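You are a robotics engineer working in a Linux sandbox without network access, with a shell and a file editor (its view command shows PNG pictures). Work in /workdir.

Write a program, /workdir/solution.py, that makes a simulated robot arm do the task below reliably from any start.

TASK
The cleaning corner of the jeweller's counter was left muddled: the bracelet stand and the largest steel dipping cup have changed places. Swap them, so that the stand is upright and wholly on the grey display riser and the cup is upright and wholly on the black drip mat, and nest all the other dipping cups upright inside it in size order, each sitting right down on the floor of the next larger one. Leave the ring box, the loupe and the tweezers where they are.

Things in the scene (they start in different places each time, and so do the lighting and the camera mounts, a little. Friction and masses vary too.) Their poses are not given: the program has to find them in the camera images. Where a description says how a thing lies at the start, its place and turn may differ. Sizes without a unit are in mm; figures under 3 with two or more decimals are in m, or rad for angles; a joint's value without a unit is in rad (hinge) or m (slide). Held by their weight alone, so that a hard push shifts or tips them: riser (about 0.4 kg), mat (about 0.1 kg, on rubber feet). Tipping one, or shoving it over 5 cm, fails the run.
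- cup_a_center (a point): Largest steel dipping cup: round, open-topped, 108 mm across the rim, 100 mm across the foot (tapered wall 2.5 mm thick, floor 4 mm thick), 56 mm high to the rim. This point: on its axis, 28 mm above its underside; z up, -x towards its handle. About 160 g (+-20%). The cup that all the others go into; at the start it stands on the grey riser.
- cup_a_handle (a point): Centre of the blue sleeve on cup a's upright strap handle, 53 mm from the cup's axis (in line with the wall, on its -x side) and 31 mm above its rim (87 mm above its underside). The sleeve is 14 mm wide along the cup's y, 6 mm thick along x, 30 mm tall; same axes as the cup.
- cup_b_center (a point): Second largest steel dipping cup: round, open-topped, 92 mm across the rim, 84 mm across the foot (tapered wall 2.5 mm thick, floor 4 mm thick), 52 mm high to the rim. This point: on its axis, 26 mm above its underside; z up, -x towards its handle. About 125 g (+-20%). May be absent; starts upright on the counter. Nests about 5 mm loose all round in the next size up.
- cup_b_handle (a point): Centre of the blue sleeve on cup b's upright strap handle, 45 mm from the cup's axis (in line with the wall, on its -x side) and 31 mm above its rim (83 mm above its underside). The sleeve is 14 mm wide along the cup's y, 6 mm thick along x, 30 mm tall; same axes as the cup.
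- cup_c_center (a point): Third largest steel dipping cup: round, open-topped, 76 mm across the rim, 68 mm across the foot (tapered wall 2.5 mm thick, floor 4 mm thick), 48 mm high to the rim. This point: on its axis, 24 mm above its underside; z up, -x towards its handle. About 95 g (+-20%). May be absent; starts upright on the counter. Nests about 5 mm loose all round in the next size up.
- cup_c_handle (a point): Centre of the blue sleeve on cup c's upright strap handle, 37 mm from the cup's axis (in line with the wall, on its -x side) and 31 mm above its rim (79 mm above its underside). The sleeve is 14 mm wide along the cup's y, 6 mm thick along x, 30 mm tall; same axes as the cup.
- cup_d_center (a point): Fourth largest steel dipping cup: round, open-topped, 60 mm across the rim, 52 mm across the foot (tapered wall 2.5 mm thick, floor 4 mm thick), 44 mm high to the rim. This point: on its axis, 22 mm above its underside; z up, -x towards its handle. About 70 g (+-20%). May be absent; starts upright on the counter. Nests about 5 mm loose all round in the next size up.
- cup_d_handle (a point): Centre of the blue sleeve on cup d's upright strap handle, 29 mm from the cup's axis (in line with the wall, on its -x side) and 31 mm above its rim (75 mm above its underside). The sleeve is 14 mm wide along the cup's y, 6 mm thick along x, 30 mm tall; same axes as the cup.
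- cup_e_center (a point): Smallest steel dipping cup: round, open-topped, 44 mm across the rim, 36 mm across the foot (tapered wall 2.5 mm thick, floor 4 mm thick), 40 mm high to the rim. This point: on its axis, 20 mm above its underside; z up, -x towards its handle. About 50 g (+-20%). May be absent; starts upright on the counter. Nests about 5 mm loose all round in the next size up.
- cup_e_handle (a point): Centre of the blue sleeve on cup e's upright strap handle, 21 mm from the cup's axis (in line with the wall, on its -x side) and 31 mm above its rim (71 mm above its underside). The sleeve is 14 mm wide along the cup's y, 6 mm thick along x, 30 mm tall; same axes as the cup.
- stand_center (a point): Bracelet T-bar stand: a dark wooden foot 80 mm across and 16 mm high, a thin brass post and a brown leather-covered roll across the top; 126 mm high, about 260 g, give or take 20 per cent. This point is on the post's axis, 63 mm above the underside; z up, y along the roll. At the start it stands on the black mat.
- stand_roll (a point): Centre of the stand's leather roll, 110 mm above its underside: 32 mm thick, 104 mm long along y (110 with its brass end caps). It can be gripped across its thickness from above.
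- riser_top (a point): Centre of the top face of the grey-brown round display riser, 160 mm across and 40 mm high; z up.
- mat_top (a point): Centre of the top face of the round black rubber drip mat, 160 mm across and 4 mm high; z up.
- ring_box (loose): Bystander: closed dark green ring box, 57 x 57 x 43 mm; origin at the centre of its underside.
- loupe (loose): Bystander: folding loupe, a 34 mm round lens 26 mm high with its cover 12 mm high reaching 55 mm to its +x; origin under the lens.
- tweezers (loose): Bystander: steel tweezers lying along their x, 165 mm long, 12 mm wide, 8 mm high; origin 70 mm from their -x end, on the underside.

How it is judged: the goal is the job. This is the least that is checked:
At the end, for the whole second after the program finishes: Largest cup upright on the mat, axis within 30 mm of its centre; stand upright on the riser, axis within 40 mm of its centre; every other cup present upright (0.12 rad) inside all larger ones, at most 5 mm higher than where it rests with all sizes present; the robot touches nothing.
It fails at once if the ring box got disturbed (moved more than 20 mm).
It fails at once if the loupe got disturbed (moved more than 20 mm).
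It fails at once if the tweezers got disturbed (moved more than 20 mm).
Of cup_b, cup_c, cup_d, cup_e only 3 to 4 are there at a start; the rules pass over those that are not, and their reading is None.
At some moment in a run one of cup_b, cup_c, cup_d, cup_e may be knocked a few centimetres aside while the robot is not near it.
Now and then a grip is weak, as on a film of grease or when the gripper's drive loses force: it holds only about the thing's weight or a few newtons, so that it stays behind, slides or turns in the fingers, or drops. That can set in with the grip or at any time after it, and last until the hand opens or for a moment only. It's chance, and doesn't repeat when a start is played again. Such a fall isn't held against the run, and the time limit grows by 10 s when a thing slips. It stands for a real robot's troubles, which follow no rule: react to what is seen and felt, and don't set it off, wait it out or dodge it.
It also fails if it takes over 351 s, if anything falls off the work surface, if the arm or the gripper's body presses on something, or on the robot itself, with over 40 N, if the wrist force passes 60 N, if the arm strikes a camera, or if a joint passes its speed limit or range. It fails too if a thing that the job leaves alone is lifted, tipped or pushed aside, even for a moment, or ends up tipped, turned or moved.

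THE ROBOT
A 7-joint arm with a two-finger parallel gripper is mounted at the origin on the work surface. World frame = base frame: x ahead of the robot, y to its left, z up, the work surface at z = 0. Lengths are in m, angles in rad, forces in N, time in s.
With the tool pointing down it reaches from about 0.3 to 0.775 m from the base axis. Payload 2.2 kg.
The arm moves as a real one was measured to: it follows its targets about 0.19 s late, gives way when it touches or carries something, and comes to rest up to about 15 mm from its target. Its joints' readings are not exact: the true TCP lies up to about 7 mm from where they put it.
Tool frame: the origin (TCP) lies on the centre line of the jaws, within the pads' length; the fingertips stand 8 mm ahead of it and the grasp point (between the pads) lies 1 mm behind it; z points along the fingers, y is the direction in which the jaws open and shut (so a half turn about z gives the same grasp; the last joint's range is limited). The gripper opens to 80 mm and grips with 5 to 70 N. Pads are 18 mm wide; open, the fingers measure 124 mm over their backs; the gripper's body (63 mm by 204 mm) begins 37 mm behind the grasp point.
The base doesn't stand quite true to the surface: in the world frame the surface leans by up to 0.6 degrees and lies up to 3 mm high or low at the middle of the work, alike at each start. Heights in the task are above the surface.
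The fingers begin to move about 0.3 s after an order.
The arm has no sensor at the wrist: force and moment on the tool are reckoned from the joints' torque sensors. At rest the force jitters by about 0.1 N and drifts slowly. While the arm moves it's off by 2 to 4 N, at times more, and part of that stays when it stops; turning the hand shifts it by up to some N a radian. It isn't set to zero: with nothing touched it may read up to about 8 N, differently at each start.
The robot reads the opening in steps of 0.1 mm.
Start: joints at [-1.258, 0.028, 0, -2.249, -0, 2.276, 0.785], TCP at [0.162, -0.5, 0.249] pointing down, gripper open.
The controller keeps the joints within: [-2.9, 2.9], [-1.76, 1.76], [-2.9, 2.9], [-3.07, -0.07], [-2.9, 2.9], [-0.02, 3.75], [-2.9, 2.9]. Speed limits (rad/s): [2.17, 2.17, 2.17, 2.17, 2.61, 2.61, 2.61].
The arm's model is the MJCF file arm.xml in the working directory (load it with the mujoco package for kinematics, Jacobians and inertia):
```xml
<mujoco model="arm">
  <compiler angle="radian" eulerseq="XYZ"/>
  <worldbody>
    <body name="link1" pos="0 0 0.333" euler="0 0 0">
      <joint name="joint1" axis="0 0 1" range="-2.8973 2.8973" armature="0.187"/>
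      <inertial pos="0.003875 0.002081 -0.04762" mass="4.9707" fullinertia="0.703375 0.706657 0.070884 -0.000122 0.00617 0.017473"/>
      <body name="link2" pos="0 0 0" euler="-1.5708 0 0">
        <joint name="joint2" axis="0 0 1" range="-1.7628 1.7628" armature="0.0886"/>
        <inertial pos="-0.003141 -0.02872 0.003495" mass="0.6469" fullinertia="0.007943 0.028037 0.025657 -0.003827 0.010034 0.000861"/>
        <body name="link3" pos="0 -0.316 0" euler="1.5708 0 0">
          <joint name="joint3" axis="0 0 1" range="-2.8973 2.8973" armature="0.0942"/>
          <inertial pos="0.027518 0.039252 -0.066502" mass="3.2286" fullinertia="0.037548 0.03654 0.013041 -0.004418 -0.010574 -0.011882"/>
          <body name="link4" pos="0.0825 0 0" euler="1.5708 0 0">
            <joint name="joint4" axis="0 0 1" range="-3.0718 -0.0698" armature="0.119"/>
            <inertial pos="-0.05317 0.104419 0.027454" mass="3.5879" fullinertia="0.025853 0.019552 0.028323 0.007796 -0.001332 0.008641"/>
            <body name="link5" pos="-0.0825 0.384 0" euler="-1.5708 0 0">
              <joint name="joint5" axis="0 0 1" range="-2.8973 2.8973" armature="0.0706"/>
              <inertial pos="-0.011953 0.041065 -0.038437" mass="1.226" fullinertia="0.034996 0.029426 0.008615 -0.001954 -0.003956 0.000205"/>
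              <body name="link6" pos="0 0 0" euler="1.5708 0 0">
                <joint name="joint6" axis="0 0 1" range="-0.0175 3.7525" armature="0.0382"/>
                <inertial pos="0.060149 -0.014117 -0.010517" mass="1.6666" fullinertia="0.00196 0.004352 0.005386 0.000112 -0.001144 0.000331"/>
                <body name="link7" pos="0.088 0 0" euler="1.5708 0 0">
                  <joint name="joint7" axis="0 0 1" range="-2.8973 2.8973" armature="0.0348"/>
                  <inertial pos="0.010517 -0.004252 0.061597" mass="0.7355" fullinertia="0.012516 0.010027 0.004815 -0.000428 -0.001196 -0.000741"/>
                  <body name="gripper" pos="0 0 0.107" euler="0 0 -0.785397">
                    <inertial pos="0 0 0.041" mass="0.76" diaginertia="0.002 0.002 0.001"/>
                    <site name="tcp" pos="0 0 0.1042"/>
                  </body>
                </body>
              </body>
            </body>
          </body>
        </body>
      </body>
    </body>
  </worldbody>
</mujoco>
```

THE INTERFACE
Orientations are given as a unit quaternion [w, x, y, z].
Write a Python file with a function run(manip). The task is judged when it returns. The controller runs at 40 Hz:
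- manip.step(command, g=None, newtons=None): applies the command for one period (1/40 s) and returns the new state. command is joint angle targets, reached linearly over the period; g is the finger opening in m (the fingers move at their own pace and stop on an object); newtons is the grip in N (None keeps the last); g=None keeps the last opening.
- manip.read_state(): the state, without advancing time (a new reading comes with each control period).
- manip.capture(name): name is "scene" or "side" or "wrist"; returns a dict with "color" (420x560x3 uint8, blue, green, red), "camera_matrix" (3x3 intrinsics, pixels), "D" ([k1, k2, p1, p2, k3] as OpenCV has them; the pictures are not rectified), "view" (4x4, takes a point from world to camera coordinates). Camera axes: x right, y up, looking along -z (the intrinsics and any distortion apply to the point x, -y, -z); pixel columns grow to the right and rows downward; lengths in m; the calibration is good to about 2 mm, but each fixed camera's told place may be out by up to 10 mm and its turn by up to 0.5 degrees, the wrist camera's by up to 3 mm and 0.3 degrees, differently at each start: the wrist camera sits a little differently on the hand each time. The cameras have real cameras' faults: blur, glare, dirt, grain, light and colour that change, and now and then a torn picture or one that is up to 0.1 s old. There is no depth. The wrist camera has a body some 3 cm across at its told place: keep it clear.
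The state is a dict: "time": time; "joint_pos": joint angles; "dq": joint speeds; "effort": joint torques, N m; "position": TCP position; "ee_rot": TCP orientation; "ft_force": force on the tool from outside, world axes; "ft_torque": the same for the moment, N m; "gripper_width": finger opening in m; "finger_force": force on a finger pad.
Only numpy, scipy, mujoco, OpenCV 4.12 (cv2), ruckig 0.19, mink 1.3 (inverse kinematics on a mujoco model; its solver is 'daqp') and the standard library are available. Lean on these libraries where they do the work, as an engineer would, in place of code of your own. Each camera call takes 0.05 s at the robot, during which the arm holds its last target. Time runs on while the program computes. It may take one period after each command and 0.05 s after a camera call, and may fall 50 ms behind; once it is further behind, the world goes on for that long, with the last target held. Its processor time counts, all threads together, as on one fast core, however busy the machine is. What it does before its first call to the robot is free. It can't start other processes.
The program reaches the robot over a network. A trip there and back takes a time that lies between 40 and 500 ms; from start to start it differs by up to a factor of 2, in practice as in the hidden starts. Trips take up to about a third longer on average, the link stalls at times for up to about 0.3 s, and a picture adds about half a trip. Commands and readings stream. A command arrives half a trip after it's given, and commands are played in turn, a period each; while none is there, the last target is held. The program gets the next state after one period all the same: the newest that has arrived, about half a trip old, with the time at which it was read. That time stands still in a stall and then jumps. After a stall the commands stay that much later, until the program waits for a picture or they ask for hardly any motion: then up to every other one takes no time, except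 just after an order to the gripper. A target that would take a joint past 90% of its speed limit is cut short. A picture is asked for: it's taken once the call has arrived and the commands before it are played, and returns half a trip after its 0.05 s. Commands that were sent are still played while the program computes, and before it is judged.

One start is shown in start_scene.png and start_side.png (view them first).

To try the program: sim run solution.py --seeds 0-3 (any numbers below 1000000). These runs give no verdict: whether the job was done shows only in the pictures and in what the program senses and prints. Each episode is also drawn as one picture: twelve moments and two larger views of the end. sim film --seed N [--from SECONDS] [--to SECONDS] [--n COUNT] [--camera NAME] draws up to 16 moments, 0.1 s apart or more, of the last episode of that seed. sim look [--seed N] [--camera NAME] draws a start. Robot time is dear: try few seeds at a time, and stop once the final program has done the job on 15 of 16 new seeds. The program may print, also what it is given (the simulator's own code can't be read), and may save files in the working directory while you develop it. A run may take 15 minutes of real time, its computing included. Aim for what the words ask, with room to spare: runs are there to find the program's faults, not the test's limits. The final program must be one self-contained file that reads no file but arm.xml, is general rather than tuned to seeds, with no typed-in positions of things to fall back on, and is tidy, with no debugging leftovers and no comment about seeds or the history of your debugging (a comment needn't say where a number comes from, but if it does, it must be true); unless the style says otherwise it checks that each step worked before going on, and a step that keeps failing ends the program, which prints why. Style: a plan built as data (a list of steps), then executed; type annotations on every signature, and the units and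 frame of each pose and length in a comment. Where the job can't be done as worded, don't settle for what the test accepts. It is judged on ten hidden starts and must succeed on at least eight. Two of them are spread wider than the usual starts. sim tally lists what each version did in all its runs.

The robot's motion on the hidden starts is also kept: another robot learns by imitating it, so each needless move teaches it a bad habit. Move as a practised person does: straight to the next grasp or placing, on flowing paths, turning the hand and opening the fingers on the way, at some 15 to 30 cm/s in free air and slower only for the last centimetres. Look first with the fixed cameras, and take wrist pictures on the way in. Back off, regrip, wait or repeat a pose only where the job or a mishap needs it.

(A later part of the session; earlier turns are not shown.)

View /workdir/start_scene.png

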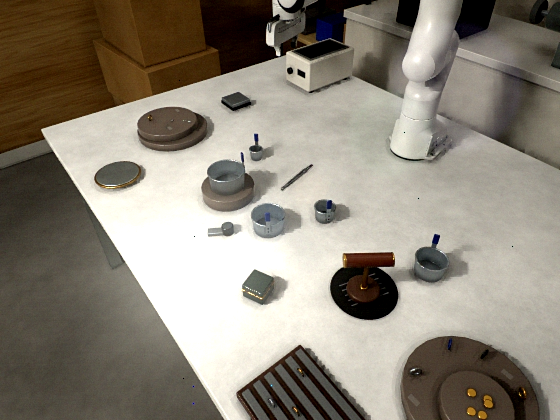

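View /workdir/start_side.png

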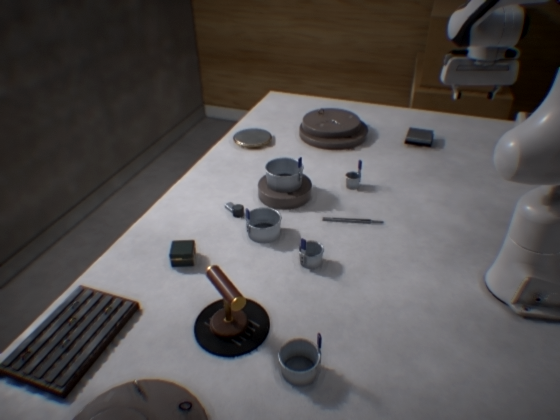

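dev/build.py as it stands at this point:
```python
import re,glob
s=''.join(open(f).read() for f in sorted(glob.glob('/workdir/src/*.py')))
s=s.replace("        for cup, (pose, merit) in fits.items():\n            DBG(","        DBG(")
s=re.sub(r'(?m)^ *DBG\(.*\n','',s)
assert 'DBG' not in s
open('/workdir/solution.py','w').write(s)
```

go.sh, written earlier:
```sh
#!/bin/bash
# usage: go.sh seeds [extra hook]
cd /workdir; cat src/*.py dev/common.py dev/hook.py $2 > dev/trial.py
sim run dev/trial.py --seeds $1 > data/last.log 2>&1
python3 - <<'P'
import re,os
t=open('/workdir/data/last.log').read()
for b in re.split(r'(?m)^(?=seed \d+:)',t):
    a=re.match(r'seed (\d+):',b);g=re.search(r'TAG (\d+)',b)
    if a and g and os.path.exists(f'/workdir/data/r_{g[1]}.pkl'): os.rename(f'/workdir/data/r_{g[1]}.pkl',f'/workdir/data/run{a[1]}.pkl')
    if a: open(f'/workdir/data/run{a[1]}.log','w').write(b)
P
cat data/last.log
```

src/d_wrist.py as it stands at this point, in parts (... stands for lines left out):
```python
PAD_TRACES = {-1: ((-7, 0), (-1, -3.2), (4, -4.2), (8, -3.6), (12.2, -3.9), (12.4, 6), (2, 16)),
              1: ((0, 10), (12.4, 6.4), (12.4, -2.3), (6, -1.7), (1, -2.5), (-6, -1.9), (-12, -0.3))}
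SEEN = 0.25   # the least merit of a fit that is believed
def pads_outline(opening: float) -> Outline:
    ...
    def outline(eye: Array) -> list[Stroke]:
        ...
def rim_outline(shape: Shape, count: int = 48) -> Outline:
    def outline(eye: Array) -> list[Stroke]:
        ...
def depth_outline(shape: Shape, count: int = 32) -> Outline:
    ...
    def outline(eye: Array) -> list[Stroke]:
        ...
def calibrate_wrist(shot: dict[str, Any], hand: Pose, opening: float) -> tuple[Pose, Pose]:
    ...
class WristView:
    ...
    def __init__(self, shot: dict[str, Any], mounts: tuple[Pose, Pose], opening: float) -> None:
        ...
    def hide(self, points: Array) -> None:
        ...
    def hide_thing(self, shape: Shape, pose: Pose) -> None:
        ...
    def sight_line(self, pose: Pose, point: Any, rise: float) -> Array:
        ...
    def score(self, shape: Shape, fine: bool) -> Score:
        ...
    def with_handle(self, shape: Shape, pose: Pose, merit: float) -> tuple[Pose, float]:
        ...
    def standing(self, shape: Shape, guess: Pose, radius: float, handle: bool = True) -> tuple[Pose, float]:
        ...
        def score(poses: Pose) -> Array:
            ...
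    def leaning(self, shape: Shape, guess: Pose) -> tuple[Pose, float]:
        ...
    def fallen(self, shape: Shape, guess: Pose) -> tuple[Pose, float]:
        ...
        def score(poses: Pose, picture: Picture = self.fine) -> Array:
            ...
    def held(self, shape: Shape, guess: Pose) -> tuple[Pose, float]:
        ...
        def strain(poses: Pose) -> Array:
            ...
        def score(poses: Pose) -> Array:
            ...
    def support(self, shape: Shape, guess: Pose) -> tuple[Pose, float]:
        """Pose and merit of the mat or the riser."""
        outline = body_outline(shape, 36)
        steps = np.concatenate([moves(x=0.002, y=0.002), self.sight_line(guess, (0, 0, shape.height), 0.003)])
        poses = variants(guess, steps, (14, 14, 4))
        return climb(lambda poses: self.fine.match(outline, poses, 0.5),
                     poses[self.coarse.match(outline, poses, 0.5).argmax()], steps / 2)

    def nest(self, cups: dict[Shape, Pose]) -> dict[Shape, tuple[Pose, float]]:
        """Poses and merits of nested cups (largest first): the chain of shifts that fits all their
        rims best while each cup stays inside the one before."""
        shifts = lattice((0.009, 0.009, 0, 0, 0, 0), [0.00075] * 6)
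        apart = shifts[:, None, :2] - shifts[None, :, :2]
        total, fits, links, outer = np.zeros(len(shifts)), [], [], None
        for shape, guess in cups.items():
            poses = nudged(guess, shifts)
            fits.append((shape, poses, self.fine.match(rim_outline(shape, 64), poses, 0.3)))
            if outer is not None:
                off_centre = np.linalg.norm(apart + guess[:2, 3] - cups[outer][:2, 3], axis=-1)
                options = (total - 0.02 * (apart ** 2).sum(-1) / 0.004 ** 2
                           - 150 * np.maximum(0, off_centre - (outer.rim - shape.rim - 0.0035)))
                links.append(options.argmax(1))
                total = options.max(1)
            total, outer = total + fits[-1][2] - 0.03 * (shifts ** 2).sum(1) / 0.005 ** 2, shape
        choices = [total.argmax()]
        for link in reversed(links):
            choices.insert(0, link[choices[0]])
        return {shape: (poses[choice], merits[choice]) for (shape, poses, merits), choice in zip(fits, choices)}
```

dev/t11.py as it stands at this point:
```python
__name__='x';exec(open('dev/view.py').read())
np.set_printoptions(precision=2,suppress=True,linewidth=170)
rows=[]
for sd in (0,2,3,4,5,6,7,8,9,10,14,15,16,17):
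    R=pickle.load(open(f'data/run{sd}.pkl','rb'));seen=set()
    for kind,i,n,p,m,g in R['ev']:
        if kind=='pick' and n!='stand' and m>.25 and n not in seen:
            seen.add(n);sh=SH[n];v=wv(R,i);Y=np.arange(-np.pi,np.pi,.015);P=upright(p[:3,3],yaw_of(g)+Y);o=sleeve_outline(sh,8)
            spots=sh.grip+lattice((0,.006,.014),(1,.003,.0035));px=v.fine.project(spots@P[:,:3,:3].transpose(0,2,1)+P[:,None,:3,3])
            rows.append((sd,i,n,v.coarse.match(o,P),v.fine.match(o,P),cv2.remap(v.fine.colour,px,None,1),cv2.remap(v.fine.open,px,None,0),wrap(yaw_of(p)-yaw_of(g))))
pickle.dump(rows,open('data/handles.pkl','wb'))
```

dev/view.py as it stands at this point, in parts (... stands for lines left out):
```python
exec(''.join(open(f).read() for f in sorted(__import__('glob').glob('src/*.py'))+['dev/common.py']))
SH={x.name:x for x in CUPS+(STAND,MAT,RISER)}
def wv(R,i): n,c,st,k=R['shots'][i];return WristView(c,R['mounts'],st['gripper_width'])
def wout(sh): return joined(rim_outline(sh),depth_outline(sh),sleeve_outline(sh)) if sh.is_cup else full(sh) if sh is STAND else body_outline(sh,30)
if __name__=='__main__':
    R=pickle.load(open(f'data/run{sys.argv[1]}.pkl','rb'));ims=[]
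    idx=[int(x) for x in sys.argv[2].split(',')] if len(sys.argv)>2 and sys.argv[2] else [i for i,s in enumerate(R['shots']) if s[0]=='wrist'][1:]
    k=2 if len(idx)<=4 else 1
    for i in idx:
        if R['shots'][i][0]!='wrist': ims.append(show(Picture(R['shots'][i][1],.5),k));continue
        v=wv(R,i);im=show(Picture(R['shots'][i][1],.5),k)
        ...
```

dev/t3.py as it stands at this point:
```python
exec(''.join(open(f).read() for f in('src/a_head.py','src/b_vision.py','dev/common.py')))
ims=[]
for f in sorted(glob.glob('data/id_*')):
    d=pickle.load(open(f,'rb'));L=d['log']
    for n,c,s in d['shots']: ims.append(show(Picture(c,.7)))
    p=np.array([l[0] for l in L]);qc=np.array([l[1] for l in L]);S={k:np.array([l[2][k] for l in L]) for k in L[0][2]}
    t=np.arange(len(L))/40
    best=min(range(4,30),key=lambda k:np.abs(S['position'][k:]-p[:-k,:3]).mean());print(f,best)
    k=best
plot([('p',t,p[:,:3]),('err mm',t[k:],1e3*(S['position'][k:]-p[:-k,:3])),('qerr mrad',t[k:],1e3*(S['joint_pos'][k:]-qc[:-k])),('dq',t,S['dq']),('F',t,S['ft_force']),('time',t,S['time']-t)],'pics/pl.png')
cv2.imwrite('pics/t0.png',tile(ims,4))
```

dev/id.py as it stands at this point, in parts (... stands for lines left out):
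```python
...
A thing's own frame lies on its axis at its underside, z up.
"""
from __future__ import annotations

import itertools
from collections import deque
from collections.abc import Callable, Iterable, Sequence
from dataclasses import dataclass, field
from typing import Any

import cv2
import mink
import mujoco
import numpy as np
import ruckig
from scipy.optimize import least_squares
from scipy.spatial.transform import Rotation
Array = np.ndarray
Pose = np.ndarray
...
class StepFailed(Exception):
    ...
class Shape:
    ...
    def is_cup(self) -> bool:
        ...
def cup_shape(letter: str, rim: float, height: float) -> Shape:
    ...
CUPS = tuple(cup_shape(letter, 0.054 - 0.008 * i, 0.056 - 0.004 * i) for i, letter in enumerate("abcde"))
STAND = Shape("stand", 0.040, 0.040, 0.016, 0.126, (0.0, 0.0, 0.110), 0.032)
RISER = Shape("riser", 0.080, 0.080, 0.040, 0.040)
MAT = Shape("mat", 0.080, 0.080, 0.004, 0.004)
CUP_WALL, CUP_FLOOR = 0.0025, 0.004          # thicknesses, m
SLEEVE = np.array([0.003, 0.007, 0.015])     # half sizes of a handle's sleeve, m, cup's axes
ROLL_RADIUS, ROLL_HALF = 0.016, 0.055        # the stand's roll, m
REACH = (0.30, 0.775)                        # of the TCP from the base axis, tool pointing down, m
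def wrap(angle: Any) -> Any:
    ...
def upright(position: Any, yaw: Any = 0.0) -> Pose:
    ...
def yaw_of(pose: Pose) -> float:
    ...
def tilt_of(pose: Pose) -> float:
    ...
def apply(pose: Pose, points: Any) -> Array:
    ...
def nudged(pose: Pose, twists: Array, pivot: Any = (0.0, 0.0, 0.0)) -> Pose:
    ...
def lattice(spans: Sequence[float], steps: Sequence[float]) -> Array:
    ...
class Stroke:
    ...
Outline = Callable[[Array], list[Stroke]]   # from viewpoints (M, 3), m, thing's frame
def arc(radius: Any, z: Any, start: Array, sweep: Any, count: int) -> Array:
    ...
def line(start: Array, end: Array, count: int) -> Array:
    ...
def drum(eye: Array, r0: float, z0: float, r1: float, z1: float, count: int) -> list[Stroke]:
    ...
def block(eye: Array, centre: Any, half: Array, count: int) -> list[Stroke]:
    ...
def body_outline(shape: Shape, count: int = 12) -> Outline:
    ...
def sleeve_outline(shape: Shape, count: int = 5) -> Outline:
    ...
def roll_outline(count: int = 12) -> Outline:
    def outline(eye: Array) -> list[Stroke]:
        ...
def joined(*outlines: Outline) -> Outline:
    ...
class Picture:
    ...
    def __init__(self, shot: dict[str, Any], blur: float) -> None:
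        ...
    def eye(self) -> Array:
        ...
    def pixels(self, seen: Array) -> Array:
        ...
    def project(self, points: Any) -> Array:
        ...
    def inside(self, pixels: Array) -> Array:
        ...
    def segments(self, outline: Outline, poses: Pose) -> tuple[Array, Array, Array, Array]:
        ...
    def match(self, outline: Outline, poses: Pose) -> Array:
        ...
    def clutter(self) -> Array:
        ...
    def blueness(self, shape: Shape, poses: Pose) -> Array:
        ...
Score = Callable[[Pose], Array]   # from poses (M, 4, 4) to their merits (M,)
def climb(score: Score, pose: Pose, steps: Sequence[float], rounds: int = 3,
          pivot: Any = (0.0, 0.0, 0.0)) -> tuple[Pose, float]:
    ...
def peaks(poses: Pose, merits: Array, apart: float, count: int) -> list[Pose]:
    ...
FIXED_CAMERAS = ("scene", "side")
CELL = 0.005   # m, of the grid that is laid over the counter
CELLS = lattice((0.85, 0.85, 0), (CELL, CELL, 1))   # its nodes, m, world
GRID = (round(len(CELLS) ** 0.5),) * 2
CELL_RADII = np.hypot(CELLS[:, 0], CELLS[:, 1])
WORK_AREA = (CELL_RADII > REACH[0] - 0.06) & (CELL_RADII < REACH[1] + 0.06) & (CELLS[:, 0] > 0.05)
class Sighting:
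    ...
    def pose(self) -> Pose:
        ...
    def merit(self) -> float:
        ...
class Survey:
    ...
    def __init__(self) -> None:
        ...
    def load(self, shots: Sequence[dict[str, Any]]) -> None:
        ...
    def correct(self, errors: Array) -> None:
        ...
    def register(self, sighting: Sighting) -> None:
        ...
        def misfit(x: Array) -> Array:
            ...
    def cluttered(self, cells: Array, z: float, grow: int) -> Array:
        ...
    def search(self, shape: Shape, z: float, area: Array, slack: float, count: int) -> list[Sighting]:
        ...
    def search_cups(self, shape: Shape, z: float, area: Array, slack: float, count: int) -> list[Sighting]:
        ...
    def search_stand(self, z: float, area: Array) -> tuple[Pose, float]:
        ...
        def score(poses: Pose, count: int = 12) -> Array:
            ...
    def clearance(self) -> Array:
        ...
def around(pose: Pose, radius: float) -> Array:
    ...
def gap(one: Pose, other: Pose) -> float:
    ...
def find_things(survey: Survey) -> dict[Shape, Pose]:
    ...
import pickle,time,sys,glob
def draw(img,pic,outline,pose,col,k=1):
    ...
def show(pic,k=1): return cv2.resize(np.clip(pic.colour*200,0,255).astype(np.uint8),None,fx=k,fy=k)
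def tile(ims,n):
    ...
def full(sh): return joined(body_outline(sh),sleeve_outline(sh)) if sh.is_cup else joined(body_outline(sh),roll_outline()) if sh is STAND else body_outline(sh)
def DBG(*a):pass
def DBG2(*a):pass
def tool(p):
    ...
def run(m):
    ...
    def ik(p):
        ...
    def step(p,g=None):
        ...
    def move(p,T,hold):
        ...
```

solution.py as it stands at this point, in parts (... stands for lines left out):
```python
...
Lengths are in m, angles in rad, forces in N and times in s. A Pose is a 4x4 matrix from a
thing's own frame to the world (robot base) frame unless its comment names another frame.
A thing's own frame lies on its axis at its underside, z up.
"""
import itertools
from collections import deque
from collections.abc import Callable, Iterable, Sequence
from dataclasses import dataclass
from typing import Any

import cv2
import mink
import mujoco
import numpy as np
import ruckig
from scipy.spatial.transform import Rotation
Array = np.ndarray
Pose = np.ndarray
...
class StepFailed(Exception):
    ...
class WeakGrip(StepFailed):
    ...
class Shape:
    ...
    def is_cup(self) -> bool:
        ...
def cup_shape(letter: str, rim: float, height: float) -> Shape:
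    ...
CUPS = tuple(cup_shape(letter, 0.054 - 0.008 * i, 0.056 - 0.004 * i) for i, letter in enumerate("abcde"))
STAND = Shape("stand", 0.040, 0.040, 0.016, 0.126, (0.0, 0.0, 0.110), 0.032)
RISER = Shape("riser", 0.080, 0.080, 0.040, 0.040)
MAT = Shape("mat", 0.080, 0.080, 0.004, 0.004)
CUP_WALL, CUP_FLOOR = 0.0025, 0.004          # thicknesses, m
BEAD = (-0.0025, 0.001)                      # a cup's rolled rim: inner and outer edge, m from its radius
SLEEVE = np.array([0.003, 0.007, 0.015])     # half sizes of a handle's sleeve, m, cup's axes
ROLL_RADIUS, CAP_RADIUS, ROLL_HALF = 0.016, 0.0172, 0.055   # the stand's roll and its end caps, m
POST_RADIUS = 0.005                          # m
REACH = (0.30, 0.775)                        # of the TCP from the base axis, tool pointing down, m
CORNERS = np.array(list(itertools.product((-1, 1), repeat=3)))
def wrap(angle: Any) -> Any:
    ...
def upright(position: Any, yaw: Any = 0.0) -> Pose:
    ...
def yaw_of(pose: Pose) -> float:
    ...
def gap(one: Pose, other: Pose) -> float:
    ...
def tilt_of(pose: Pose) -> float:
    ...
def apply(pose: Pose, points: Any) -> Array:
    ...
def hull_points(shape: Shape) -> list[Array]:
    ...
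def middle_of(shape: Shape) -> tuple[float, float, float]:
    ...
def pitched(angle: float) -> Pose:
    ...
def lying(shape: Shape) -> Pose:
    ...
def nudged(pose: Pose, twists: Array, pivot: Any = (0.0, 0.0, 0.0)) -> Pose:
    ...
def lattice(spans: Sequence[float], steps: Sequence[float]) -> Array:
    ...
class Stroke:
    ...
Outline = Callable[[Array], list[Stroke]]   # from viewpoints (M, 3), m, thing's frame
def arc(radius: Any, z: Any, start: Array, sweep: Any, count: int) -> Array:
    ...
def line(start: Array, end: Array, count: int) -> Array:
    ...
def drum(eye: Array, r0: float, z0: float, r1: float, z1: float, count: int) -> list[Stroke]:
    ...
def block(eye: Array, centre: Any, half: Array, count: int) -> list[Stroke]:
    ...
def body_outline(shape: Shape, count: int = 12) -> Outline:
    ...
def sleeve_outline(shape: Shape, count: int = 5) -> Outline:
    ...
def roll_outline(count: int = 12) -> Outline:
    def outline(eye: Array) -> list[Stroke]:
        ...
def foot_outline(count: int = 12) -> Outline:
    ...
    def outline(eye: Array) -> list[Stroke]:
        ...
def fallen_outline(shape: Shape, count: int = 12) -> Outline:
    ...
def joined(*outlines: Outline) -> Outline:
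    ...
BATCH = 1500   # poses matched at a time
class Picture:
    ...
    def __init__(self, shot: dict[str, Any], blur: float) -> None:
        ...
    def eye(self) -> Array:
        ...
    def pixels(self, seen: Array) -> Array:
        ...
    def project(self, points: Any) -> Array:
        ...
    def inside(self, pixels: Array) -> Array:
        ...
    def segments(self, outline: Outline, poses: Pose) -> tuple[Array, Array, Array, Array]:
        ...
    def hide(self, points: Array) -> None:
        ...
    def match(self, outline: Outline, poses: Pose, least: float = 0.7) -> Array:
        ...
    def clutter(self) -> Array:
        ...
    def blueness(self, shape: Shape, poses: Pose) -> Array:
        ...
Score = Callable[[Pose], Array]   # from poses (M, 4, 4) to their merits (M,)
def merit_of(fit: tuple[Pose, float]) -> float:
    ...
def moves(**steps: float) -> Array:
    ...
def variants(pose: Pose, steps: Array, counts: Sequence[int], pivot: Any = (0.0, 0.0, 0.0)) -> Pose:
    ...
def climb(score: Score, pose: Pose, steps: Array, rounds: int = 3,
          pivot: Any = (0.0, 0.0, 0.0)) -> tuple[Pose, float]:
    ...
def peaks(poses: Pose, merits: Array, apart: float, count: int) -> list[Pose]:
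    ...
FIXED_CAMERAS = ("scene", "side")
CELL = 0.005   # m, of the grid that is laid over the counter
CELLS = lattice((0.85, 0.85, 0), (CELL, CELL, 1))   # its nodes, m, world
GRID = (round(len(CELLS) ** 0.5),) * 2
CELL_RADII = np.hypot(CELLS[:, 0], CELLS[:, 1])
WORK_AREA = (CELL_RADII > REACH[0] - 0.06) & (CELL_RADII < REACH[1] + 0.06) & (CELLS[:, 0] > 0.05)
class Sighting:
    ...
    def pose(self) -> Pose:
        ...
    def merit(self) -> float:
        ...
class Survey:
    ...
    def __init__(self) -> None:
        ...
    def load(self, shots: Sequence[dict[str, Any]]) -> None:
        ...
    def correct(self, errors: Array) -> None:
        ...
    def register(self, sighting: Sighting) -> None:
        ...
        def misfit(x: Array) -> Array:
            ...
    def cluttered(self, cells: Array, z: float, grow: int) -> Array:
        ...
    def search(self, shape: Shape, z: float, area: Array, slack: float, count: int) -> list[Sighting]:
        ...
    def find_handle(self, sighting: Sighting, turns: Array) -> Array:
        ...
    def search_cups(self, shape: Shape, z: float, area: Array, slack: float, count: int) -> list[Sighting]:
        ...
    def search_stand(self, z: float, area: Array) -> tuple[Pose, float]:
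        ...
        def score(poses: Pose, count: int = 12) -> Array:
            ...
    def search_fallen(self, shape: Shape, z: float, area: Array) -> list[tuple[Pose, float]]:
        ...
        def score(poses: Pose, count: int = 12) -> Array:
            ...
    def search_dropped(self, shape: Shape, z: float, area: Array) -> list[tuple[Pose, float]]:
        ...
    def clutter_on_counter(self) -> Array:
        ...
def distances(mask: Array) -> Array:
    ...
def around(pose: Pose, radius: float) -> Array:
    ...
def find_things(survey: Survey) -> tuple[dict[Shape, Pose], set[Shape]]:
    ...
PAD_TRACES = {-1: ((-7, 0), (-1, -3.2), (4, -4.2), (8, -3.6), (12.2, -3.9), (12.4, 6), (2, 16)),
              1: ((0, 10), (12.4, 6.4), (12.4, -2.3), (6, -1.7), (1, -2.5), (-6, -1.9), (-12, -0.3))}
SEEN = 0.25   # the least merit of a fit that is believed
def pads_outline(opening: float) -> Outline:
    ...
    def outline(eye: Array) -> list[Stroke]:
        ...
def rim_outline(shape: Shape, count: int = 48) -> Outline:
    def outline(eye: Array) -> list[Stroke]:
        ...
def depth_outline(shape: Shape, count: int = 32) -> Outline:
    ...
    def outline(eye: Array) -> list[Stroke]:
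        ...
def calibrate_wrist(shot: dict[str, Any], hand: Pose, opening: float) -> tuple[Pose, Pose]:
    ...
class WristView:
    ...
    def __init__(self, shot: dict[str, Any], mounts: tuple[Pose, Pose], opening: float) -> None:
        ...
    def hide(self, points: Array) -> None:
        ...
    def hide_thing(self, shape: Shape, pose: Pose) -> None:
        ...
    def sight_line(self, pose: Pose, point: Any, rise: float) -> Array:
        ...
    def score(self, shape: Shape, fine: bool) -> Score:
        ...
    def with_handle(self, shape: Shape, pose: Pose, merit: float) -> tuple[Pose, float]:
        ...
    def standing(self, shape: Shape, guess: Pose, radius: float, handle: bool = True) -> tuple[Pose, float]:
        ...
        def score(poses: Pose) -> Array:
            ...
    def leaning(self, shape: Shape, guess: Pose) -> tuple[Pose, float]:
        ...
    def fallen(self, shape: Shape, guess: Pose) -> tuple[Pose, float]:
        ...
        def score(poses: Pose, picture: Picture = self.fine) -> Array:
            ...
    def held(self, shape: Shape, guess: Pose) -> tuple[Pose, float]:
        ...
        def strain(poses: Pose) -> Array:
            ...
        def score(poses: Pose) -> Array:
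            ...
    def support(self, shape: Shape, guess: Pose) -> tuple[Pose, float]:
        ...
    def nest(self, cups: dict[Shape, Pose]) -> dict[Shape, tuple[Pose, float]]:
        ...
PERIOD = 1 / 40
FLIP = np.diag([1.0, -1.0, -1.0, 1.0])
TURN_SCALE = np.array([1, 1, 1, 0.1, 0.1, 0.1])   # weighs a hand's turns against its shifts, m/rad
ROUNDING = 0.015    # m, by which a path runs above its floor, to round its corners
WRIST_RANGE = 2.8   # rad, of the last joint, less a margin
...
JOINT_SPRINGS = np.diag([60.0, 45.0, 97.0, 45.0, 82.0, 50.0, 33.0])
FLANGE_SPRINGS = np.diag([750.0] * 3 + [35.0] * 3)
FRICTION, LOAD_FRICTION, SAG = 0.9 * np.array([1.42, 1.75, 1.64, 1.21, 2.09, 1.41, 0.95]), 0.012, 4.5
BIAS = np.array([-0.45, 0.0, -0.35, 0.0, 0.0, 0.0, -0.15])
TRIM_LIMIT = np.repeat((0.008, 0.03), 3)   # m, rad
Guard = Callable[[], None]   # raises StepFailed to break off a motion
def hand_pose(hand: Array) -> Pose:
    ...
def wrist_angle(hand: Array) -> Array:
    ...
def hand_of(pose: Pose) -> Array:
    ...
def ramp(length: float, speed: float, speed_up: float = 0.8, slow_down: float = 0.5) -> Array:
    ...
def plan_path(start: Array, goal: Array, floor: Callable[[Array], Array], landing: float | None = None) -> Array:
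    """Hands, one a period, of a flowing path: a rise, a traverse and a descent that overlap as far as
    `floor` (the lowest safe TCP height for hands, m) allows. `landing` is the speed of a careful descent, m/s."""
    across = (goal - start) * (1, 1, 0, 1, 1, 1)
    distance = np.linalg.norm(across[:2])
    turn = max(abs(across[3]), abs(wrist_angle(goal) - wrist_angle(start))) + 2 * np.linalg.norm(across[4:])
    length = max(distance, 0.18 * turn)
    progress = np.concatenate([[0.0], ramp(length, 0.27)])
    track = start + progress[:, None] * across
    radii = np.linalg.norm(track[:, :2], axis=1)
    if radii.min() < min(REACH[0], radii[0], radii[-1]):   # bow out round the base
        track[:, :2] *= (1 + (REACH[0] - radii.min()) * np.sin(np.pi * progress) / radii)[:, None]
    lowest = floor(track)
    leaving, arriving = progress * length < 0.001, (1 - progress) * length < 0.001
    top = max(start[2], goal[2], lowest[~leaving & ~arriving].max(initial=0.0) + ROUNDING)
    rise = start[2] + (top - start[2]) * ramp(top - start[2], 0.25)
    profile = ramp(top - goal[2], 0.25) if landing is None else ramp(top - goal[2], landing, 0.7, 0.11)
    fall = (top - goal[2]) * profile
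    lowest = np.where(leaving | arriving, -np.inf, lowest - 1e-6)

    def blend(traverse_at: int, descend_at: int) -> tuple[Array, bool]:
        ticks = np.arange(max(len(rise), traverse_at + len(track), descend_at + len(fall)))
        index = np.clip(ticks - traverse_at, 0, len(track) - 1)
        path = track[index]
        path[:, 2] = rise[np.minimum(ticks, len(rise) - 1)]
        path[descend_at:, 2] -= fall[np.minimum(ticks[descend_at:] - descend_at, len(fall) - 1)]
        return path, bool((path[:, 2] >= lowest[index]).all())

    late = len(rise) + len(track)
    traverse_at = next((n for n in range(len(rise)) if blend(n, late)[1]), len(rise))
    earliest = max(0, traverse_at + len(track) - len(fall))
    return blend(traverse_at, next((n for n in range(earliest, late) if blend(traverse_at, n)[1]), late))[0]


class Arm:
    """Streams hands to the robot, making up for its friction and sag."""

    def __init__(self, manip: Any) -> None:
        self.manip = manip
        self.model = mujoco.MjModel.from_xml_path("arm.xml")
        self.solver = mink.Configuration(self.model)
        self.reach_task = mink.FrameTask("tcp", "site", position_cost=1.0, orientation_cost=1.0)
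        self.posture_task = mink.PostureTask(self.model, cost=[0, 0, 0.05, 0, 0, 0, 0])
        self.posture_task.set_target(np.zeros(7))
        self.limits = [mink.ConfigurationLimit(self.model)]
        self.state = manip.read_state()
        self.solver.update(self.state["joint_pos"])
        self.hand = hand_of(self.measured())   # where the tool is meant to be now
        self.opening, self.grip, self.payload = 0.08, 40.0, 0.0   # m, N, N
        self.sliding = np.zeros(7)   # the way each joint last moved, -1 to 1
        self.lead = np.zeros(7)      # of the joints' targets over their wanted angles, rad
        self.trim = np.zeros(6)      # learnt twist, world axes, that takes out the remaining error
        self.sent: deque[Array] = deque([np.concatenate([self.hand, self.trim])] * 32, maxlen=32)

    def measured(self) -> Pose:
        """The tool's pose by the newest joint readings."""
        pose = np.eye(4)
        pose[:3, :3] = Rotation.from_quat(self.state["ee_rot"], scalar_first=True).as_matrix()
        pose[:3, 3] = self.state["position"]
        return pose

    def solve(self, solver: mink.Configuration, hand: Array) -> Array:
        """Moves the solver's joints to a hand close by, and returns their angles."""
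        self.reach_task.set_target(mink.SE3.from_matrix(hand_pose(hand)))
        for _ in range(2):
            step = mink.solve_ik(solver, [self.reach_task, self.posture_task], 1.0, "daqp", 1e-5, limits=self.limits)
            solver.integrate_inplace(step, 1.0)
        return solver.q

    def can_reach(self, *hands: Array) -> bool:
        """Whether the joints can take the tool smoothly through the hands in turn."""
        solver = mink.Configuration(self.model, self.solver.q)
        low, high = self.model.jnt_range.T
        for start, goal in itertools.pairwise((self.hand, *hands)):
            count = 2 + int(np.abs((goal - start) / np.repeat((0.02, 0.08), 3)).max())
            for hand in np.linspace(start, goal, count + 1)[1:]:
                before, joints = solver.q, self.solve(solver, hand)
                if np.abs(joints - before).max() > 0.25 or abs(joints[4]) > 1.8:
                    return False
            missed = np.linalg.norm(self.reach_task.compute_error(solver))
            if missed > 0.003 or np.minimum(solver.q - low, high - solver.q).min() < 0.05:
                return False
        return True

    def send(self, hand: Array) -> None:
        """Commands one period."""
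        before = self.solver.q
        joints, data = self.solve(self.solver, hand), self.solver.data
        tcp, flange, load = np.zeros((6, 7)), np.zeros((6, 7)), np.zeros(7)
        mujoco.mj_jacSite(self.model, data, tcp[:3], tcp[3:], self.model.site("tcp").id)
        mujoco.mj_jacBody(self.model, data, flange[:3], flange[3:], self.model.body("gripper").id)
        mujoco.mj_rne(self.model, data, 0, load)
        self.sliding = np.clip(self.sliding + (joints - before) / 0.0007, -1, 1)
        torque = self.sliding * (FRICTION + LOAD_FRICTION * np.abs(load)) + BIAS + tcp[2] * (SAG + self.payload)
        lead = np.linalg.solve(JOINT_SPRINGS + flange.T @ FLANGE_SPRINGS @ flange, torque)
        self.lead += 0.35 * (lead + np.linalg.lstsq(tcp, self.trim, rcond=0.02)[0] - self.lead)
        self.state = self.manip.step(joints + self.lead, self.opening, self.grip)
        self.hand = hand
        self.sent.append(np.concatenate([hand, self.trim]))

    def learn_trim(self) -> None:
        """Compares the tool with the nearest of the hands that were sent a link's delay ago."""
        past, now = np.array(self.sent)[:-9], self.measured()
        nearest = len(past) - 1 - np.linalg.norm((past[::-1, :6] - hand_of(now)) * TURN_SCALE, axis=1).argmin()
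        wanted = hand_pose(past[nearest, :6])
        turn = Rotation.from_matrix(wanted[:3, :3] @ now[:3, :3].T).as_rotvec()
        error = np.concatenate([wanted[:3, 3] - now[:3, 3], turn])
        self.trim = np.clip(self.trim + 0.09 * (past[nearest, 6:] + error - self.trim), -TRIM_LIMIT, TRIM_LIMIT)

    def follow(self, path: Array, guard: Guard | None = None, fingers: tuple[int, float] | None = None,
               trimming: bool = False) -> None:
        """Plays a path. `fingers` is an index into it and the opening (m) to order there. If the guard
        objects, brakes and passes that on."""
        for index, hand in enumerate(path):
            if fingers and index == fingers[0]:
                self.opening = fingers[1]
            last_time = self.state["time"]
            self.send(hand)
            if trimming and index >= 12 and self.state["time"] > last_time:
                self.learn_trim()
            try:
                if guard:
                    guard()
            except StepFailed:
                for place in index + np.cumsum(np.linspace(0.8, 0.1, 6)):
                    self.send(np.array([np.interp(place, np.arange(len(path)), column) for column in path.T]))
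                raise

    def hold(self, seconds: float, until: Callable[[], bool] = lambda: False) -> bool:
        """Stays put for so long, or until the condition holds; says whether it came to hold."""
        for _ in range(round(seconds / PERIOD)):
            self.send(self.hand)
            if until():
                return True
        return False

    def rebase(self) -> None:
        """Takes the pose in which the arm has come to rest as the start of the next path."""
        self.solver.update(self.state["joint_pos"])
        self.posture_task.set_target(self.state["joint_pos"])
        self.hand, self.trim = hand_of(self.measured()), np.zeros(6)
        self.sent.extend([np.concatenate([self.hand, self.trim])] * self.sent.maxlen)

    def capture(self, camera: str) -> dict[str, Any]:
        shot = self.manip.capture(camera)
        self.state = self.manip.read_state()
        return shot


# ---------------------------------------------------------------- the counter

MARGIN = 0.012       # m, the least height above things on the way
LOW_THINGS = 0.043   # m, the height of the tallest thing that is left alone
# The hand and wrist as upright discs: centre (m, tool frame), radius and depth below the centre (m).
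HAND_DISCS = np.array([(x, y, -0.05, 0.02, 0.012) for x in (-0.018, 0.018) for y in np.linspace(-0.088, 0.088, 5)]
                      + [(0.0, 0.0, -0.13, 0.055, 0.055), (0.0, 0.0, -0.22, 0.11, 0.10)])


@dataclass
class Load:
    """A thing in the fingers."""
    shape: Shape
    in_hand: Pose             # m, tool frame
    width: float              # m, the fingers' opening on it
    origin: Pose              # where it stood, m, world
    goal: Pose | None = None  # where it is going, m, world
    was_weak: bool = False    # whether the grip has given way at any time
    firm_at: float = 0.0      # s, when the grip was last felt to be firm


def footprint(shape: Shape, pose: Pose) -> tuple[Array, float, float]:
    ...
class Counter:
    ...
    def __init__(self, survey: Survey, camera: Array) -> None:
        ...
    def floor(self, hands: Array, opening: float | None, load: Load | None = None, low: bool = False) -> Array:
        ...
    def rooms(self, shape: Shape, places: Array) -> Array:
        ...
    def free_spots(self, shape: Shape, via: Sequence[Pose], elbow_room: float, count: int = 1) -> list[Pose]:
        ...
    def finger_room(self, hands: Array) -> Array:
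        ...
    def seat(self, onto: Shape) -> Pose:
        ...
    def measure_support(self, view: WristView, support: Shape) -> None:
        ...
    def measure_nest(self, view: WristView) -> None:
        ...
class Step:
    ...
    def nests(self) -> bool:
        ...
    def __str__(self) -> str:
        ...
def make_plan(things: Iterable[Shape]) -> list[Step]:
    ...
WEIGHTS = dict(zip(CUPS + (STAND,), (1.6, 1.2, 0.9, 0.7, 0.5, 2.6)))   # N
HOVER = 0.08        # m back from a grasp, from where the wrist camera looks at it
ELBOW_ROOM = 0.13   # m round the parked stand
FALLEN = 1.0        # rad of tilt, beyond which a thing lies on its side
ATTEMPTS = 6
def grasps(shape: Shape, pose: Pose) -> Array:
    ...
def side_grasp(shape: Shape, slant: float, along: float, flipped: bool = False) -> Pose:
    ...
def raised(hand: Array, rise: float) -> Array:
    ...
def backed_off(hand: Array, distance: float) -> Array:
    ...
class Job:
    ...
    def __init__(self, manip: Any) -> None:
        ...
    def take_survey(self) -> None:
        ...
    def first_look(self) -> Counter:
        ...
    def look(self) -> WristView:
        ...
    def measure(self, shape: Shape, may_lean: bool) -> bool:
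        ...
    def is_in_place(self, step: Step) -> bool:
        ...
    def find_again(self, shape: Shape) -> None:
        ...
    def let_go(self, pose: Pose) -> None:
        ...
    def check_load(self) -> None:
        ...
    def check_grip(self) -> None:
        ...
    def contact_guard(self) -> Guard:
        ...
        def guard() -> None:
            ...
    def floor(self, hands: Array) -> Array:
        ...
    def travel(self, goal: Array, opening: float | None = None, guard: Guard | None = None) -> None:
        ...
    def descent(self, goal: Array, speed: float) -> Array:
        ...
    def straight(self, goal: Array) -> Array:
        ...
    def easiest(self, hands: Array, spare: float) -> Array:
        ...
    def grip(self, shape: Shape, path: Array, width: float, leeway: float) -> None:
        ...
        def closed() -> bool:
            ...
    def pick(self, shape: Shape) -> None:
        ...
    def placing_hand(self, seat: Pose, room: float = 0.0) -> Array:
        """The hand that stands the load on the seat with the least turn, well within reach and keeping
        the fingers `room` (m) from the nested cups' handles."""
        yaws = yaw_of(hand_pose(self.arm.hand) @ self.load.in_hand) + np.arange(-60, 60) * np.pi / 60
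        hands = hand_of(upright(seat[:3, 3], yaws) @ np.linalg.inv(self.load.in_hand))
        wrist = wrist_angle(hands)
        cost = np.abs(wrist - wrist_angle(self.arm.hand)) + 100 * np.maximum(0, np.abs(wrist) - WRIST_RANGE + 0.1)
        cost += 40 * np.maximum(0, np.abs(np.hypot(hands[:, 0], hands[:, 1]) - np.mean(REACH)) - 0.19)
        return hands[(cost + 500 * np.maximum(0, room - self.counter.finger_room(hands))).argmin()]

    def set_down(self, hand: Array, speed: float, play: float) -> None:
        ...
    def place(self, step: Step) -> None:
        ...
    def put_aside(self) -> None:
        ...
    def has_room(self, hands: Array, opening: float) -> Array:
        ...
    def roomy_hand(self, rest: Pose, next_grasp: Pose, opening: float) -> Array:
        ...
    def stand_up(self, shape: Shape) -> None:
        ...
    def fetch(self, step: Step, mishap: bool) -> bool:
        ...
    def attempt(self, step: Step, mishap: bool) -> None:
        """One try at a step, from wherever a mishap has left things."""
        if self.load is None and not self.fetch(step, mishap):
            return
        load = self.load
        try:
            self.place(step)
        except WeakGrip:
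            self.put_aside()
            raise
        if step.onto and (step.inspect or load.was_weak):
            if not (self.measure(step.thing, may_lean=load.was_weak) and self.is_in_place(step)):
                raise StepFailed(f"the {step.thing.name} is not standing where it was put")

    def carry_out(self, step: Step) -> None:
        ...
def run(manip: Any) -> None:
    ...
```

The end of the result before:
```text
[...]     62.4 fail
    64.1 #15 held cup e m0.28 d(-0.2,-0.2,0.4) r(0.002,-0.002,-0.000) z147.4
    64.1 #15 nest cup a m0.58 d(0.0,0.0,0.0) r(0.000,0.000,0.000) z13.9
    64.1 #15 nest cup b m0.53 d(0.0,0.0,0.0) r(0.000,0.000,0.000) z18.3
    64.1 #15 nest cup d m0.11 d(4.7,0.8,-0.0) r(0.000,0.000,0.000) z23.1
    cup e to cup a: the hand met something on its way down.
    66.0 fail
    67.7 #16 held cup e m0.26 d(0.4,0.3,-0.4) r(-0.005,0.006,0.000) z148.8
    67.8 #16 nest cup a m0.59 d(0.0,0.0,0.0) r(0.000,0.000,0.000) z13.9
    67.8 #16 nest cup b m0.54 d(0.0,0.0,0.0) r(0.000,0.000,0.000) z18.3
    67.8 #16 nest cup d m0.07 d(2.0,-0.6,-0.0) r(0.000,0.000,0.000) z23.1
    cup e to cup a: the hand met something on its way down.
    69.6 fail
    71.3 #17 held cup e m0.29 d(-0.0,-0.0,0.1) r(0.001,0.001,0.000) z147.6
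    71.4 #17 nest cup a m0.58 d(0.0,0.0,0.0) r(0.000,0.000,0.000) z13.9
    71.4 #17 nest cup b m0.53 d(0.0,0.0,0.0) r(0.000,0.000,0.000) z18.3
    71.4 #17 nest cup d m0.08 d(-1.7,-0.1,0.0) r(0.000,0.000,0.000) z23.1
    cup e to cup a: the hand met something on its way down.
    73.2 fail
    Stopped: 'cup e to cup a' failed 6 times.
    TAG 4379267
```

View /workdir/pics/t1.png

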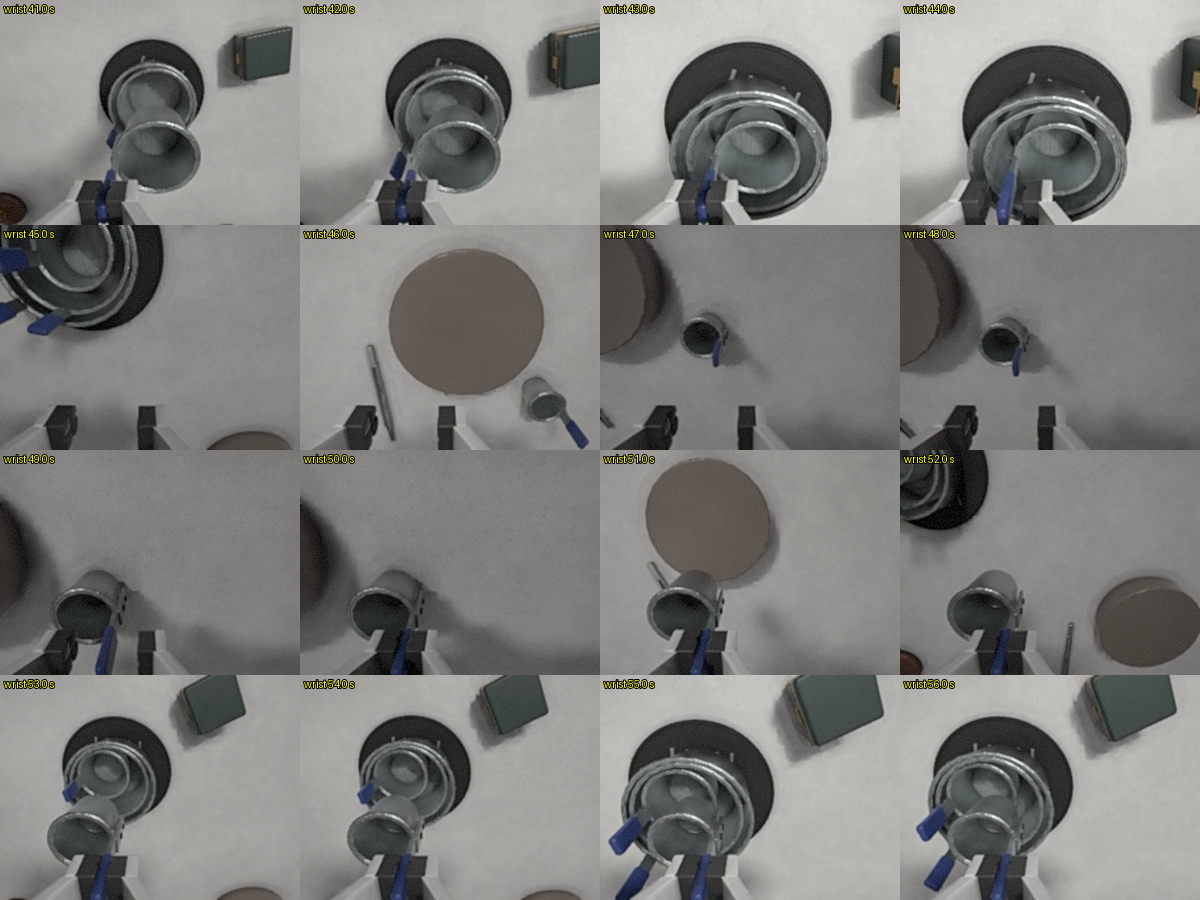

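```bash
cd /workdir; python3 - <<'P'
exec(open('dev/sub.py').read())
between('src/d_wrist.py','    def nest(self',None,'''    def nest(self, cups: dict[Shape, Pose]) -> dict[Shape, tuple[Pose, float]]:
        """Poses and merits of nested cups (largest first), any of which may have been knocked: the chain
        of shifts that fits all their rims best while each cup stays inside the one before."""
        def cost(shifts: Array, usual: float) -> Array:
            return np.log1p((shifts[..., :2] ** 2).sum(-1) / usual ** 2)

        twists = lattice((0.024, 0.024, 0, 0, 0, 0), [0.00075] * 6)
        total, fits, links = np.zeros(1), [], []
        for shape, guess in cups.items():
            poses = nudged(guess, twists)
            merits = self.fine.match(rim_outline(shape, 64), poses, 0.3)
            worth = merits - 0.03 * cost(twists, 0.005)
            likely = np.argsort(-worth)[:400]
            poses = poses[likely]
            if fits:
                outer, outer_poses, _ = fits[-1]
                off_centre = poses[:, None, :2, 3] - outer_poses[:, :2, 3]
                excess = np.linalg.norm(off_centre, axis=-1) - (outer.rim - shape.rim - 0.0035)
                options = total - 0.02 * cost(off_centre - (guess - cups[outer])[:2, 3], 0.004) - 150 * np.maximum(0, excess)
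                links.append(options.argmax(1))
                total = options.max(1)
            total = total + worth[likely]
            fits.append((shape, poses, merits[likely]))
        choices = [total.argmax()]
        for link in reversed(links):
            choices.insert(0, link[choices[0]])
        return {shape: (poses[choice], merits[choice]) for (shape, poses, merits), choice in zip(fits, choices)}
''')
sub('src/d_wrist.py','''                options = total - 0.02 * cost(off_centre - (guess - cups[outer])[:2, 3], 0.004) - 150 * np.maximum(0, excess)
''','''                slid = off_centre - (guess - cups[outer])[:2, 3]
                options = total - 0.02 * cost(slid, 0.004) - 150 * np.maximum(0, excess)
''')
P
cat > dev/t13.py <<'P'
src=open('dev/view.py').read().split("if __name__")[0];exec(src)
rng=np.random.default_rng(0);E=[];K=[];T=[]
for sd in sys.argv[1:]:
    R=pickle.load(open(f'data/run{sd}.pkl','rb'))
    for i in sorted({e[1] for e in R['ev'] if e[0]=='nest'}):
        ev=[e for e in R['ev'] if e[1]==i];h=[e for e in ev if e[0]=='held'][0];N=[e for e in ev if e[0]=='nest']
        for trial in range(4):
            cups={SH[e[2]]:e[5].copy() for e in N}
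            if trial:
                k=rng.integers(len(N));a=rng.uniform(0,7);d=rng.uniform(.008,.018)*np.array([np.cos(a),np.sin(a)])
                for j,c in enumerate(cups): cups[c][:2,3]+=d*(1 if j>=k else rng.uniform(0,.6))
            v=wv(R,i)
            for c,p in cups.items(): v.hide(apply(p,hull_points(c)[1]))
            v.hide_thing(SH[h[2]],h[3] if h[4]>SEEN else h[5])
            t=time.process_time();f=v.nest(cups);T.append(time.process_time()-t)
            err=[gap(f[SH[e[2]]][0],e[3])*1e3 for e in N];(K if trial else E).append(max(err))
            if max(err)>1.3: print(sd,i,trial,np.round(err,1),[round(float(x[1]),2) for x in f.values()],[round(float(e[4]),2) for e in N])
print(len(E),np.percentile(E,[50,90,100]),np.percentile(K,[50,90,100]),np.mean(T))
P
python3 dev/t13.py 0 2 3 4 5 6 7 & python3 dev/t13.py 8 9 10 18 19 20 23 110 > /tmp/b; wait; cat /tmp/b
```

```text
0 12 0 [0.3 0.6 9.9] [0.58, 0.6, 0.53] [0.53, 0.47, 0.36]
0 12 1 [0.2 0.5 9.6] [0.56, 0.54, 0.57] [0.53, 0.47, 0.36]
0 12 2 [0.4 0.5 9.8] [0.58, 0.63, 0.52] [0.53, 0.47, 0.36]
0 12 3 [0.7 0.2 9.4] [0.53, 0.57, 0.56] [0.53, 0.47, 0.36]
2 12 1 [0.2 1.5] [0.53, 0.41] [0.51, 0.39]
23 [0.15811388 0.50199502 9.8714234 ] [0.50247419 0.98779948 9.79373766] 0.1795526915326086
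110 12 0 [ 0.   0.  12.5] [0.56, 0.53, 0.49] [0.56, 0.53, 0.09]
110 12 1 [ 0.4  0.4 12.7] [0.59, 0.54, 0.51] [0.56, 0.53, 0.09]
110 12 2 [ 0.1  0.1 12.4] [0.59, 0.53, 0.48] [0.56, 0.53, 0.09]
110 12 3 [ 0.8  0.4 12.7] [0.59, 0.6, 0.56] [0.56, 0.53, 0.09]
110 13 0 [ 0.   0.8 13.8] [0.58, 0.54, 0.52] [0.58, 0.55, 0.07]
110 13 1 [ 0.5  0.6 13.9] [0.57, 0.52, 0.52] [0.58, 0.55, 0.07]
110 13 2 [ 0.4  0.6 14.2] [0.58, 0.6, 0.56] [0.58, 0.55, 0.07]
110 13 3 [ 0.4  0.4 14. ] [0.59, 0.59, 0.53] [0.58, 0.55, 0.07]
110 14 0 [ 0.   0.8 16.8] [0.58, 0.52, 0.52] [0.58, 0.53, 0.08]
110 14 1 [ 0.3  0.6 17. ] [0.58, 0.53, 0.53] [0.58, 0.53, 0.08]
110 14 2 [0.4 0.4 7.6] [0.59, 0.54, 0.18] [0.58, 0.53, 0.08]
110 14 3 [ 0.2  0.7 16.9] [0.58, 0.51, 0.51] [0.58, 0.53, 0.08]
110 15 0 [ 0.   0.8 12.8] [0.58, 0.52, 0.5] [0.58, 0.53, 0.11]
110 15 1 [ 0.5  0.5 13.2] [0.56, 0.54, 0.51] [0.58, 0.53, 0.11]
110 15 2 [ 0.4  0.8 12.8] [0.57, 0.5, 0.52] [0.58, 0.53, 0.11]
110 15 3 [0.5 0.8 6.3] [0.58, 0.51, 0.19] [0.58, 0.53, 0.11]
110 16 0 [ 0.   0.8 13.1] [0.59, 0.54, 0.52] [0.59, 0.54, 0.07]
110 16 1 [ 0.3  0.9 13.3] [0.58, 0.51, 0.51] [0.59, 0.54, 0.07]
110 16 2 [ 0.2  0.7 13.7] [0.6, 0.59, 0.57] [0.59, 0.54, 0.07]
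110 16 3 [ 0.4  0.4 13.2] [0.58, 0.55, 0.51] [0.59, 0.54, 0.07]
110 17 0 [ 0.   0.8 16.2] [0.58, 0.51, 0.5] [0.58, 0.53, 0.08]
110 17 1 [ 0.4  0.4 16.5] [0.61, 0.59, 0.53] [0.58, 0.53, 0.08]
110 17 2 [ 0.2  0.9 16.6] [0.58, 0.49, 0.52] [0.58, 0.53, 0.08]
110 17 3 [ 0.2  0.2 16.3] [0.58, 0.54, 0.48] [0.58, 0.53, 0.08]
32 [ 0.         13.06336821 16.77050983] [ 0.63662215 13.25673253 16.98741803] 0.20030317250000007
```

```bash
cd /workdir; python3 - <<'P'
exec(open('dev/sub.py').read())
sub('src/a_head.py','import dataclass','import dataclass, field')
sub('src/f_job.py',
'''    firm_at: float = 0.0      # s, when the grip was last felt to be firm
''','''    firm_at: float = 0.0      # s, when the grip was last felt to be firm
    jams: list[float] = field(default_factory=list)   # the hand's yaws at which it would not go down, rad, world
''',
'''        """The hand that stands the load on the seat with the least turn, well within reach and keeping
        the fingers `room` (m) from the nested cups' handles."""''','''        """The hand that stands the load on the seat with the least turn: well within reach, away from where
        it has jammed, and keeping the fingers `room` (m) from the nested cups' handles."""''',
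'''        return hands[(cost + 500 *''','''        cost += sum(8 * np.maximum(0, 0.7 - np.abs(hands[:, 3] - yaw)) for yaw in self.load.jams)
        return hands[(cost + 500 *''',
'''            self.put_aside()
            raise
''','''            self.put_aside()
            raise
        except StepFailed:
            load.jams.append(self.arm.hand[3])
            raise
''')
P
python3 dev/build.py; awk 'length>120{print FILENAME":"FNR": "length": "$0}' solution.py; python3 -m pyflakes solution.py
cat > dev/fault3.py <<'P'

_mn=Counter.measure_nest;_n=[0]
def mn(self,view):
    _mn(self,view);_n[0]+=1
    if _n[0]==2: c=self.nested[-1];self.poses[c]=self.poses[c]@upright((0.013,0.012,0));DBG('SKEW')
Counter.measure_nest=mn
P
dev/go.sh 110 dev/fault3.py >/dev/null; sed -n '16,60p' data/run110.log; head -2 data/run110.log
```

```text
    33.3 set [0.0008 0.0005 0.0019] 0.0023
    36.1 #9 pick cup d m0.50 d(7.3,1.0,-1.8) r(0.000,-0.000,0.007) z7.0
    39.8 set [0.0023 0.0011 0.0042] 0.0031
    cup d to cup a: the grip on the cup d went weak.
    40.2 fail
    43.6 #10 held cup d m0.49 d(0.0,-1.3,0.5) r(0.015,0.008,0.000) z140.7
    43.7 #10 nest cup a m0.55 d(1.5,-0.6,0.0) r(0.000,0.000,0.000) z13.5
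    43.7 #10 nest cup b m0.51 d(2.3,2.0,0.0) r(0.000,0.000,0.000) z18.4
    43.7 SKEW
    cup d to cup a: the hand met something on its way down.
    45.6 fail
    47.9 #11 held cup d m0.43 d(-0.3,-0.0,-0.1) r(-0.004,-0.002,-0.000) z142.7
    48.1 #11 nest cup a m0.56 d(2.2,-1.5,-0.1) r(0.000,0.000,0.000) z13.5
    48.1 #11 nest cup b m0.49 d(-6.6,9.8,0.3) r(0.000,0.000,0.000) z18.4
    50.3 set [-0.0003 -0.0014  0.0017] 0.0029
    54.5 #12 pick cup e m0.42 d(3.5,-6.0,3.4) r(0.000,0.001,0.127) z1.8
    60.5 #13 held cup e m0.33 d(2.5,-1.2,-1.4) r(0.005,-0.003,0.000) z142.7
    60.6 #13 nest cup a m0.53 d(0.4,-0.7,0.0) r(0.000,0.000,0.000) z13.5
    60.6 #13 nest cup b m0.46 d(-0.3,-1.0,-0.0) r(0.000,0.000,0.000) z18.4
    60.6 #13 nest cup d m0.48 d(10.0,-9.1,0.0) r(0.000,0.000,0.000) z23.3
    62.8 set [ 0.0002  0.001  -0.0011] 0.0004
    64.7 #14 pick cup e m0.48 d(0.7,2.1,-0.1) r(-0.001,-0.000,0.112) z26.9
    64.7 done? [ 0.0017 -0.0006 -0.0004] 0.0
    67.5 #15 pick stand m0.63 d(0.6,1.8,0.0) r(-0.000,0.000,-0.008) z6.6
    73.0 #16 held stand m0.47 d(1.3,-1.6,-3.7) r(0.011,0.024,-0.000) z94.9
    74.5 set [ 0.0005 -0.0009  0.0021] 0.0014
    76.6 #17 pick stand m0.50 d(-0.1,1.2,3.2) r(-0.000,-0.000,0.007) z43.0
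    76.6 done? [ 0.     -0.002  -0.0022] 0.0
    Done.
    TAG 4379267
seed 110 drawn, picture: /workdir/pics/film_68_110.png
1 run
seed 110: ran (78.66 s, 1.78 s of it while the program computed)
  peaks (forces smoothed over 0.04 s; joint_speed as a share of its limit): {'wrist_N': 14.29, 'joint_speed': 0.49}
```

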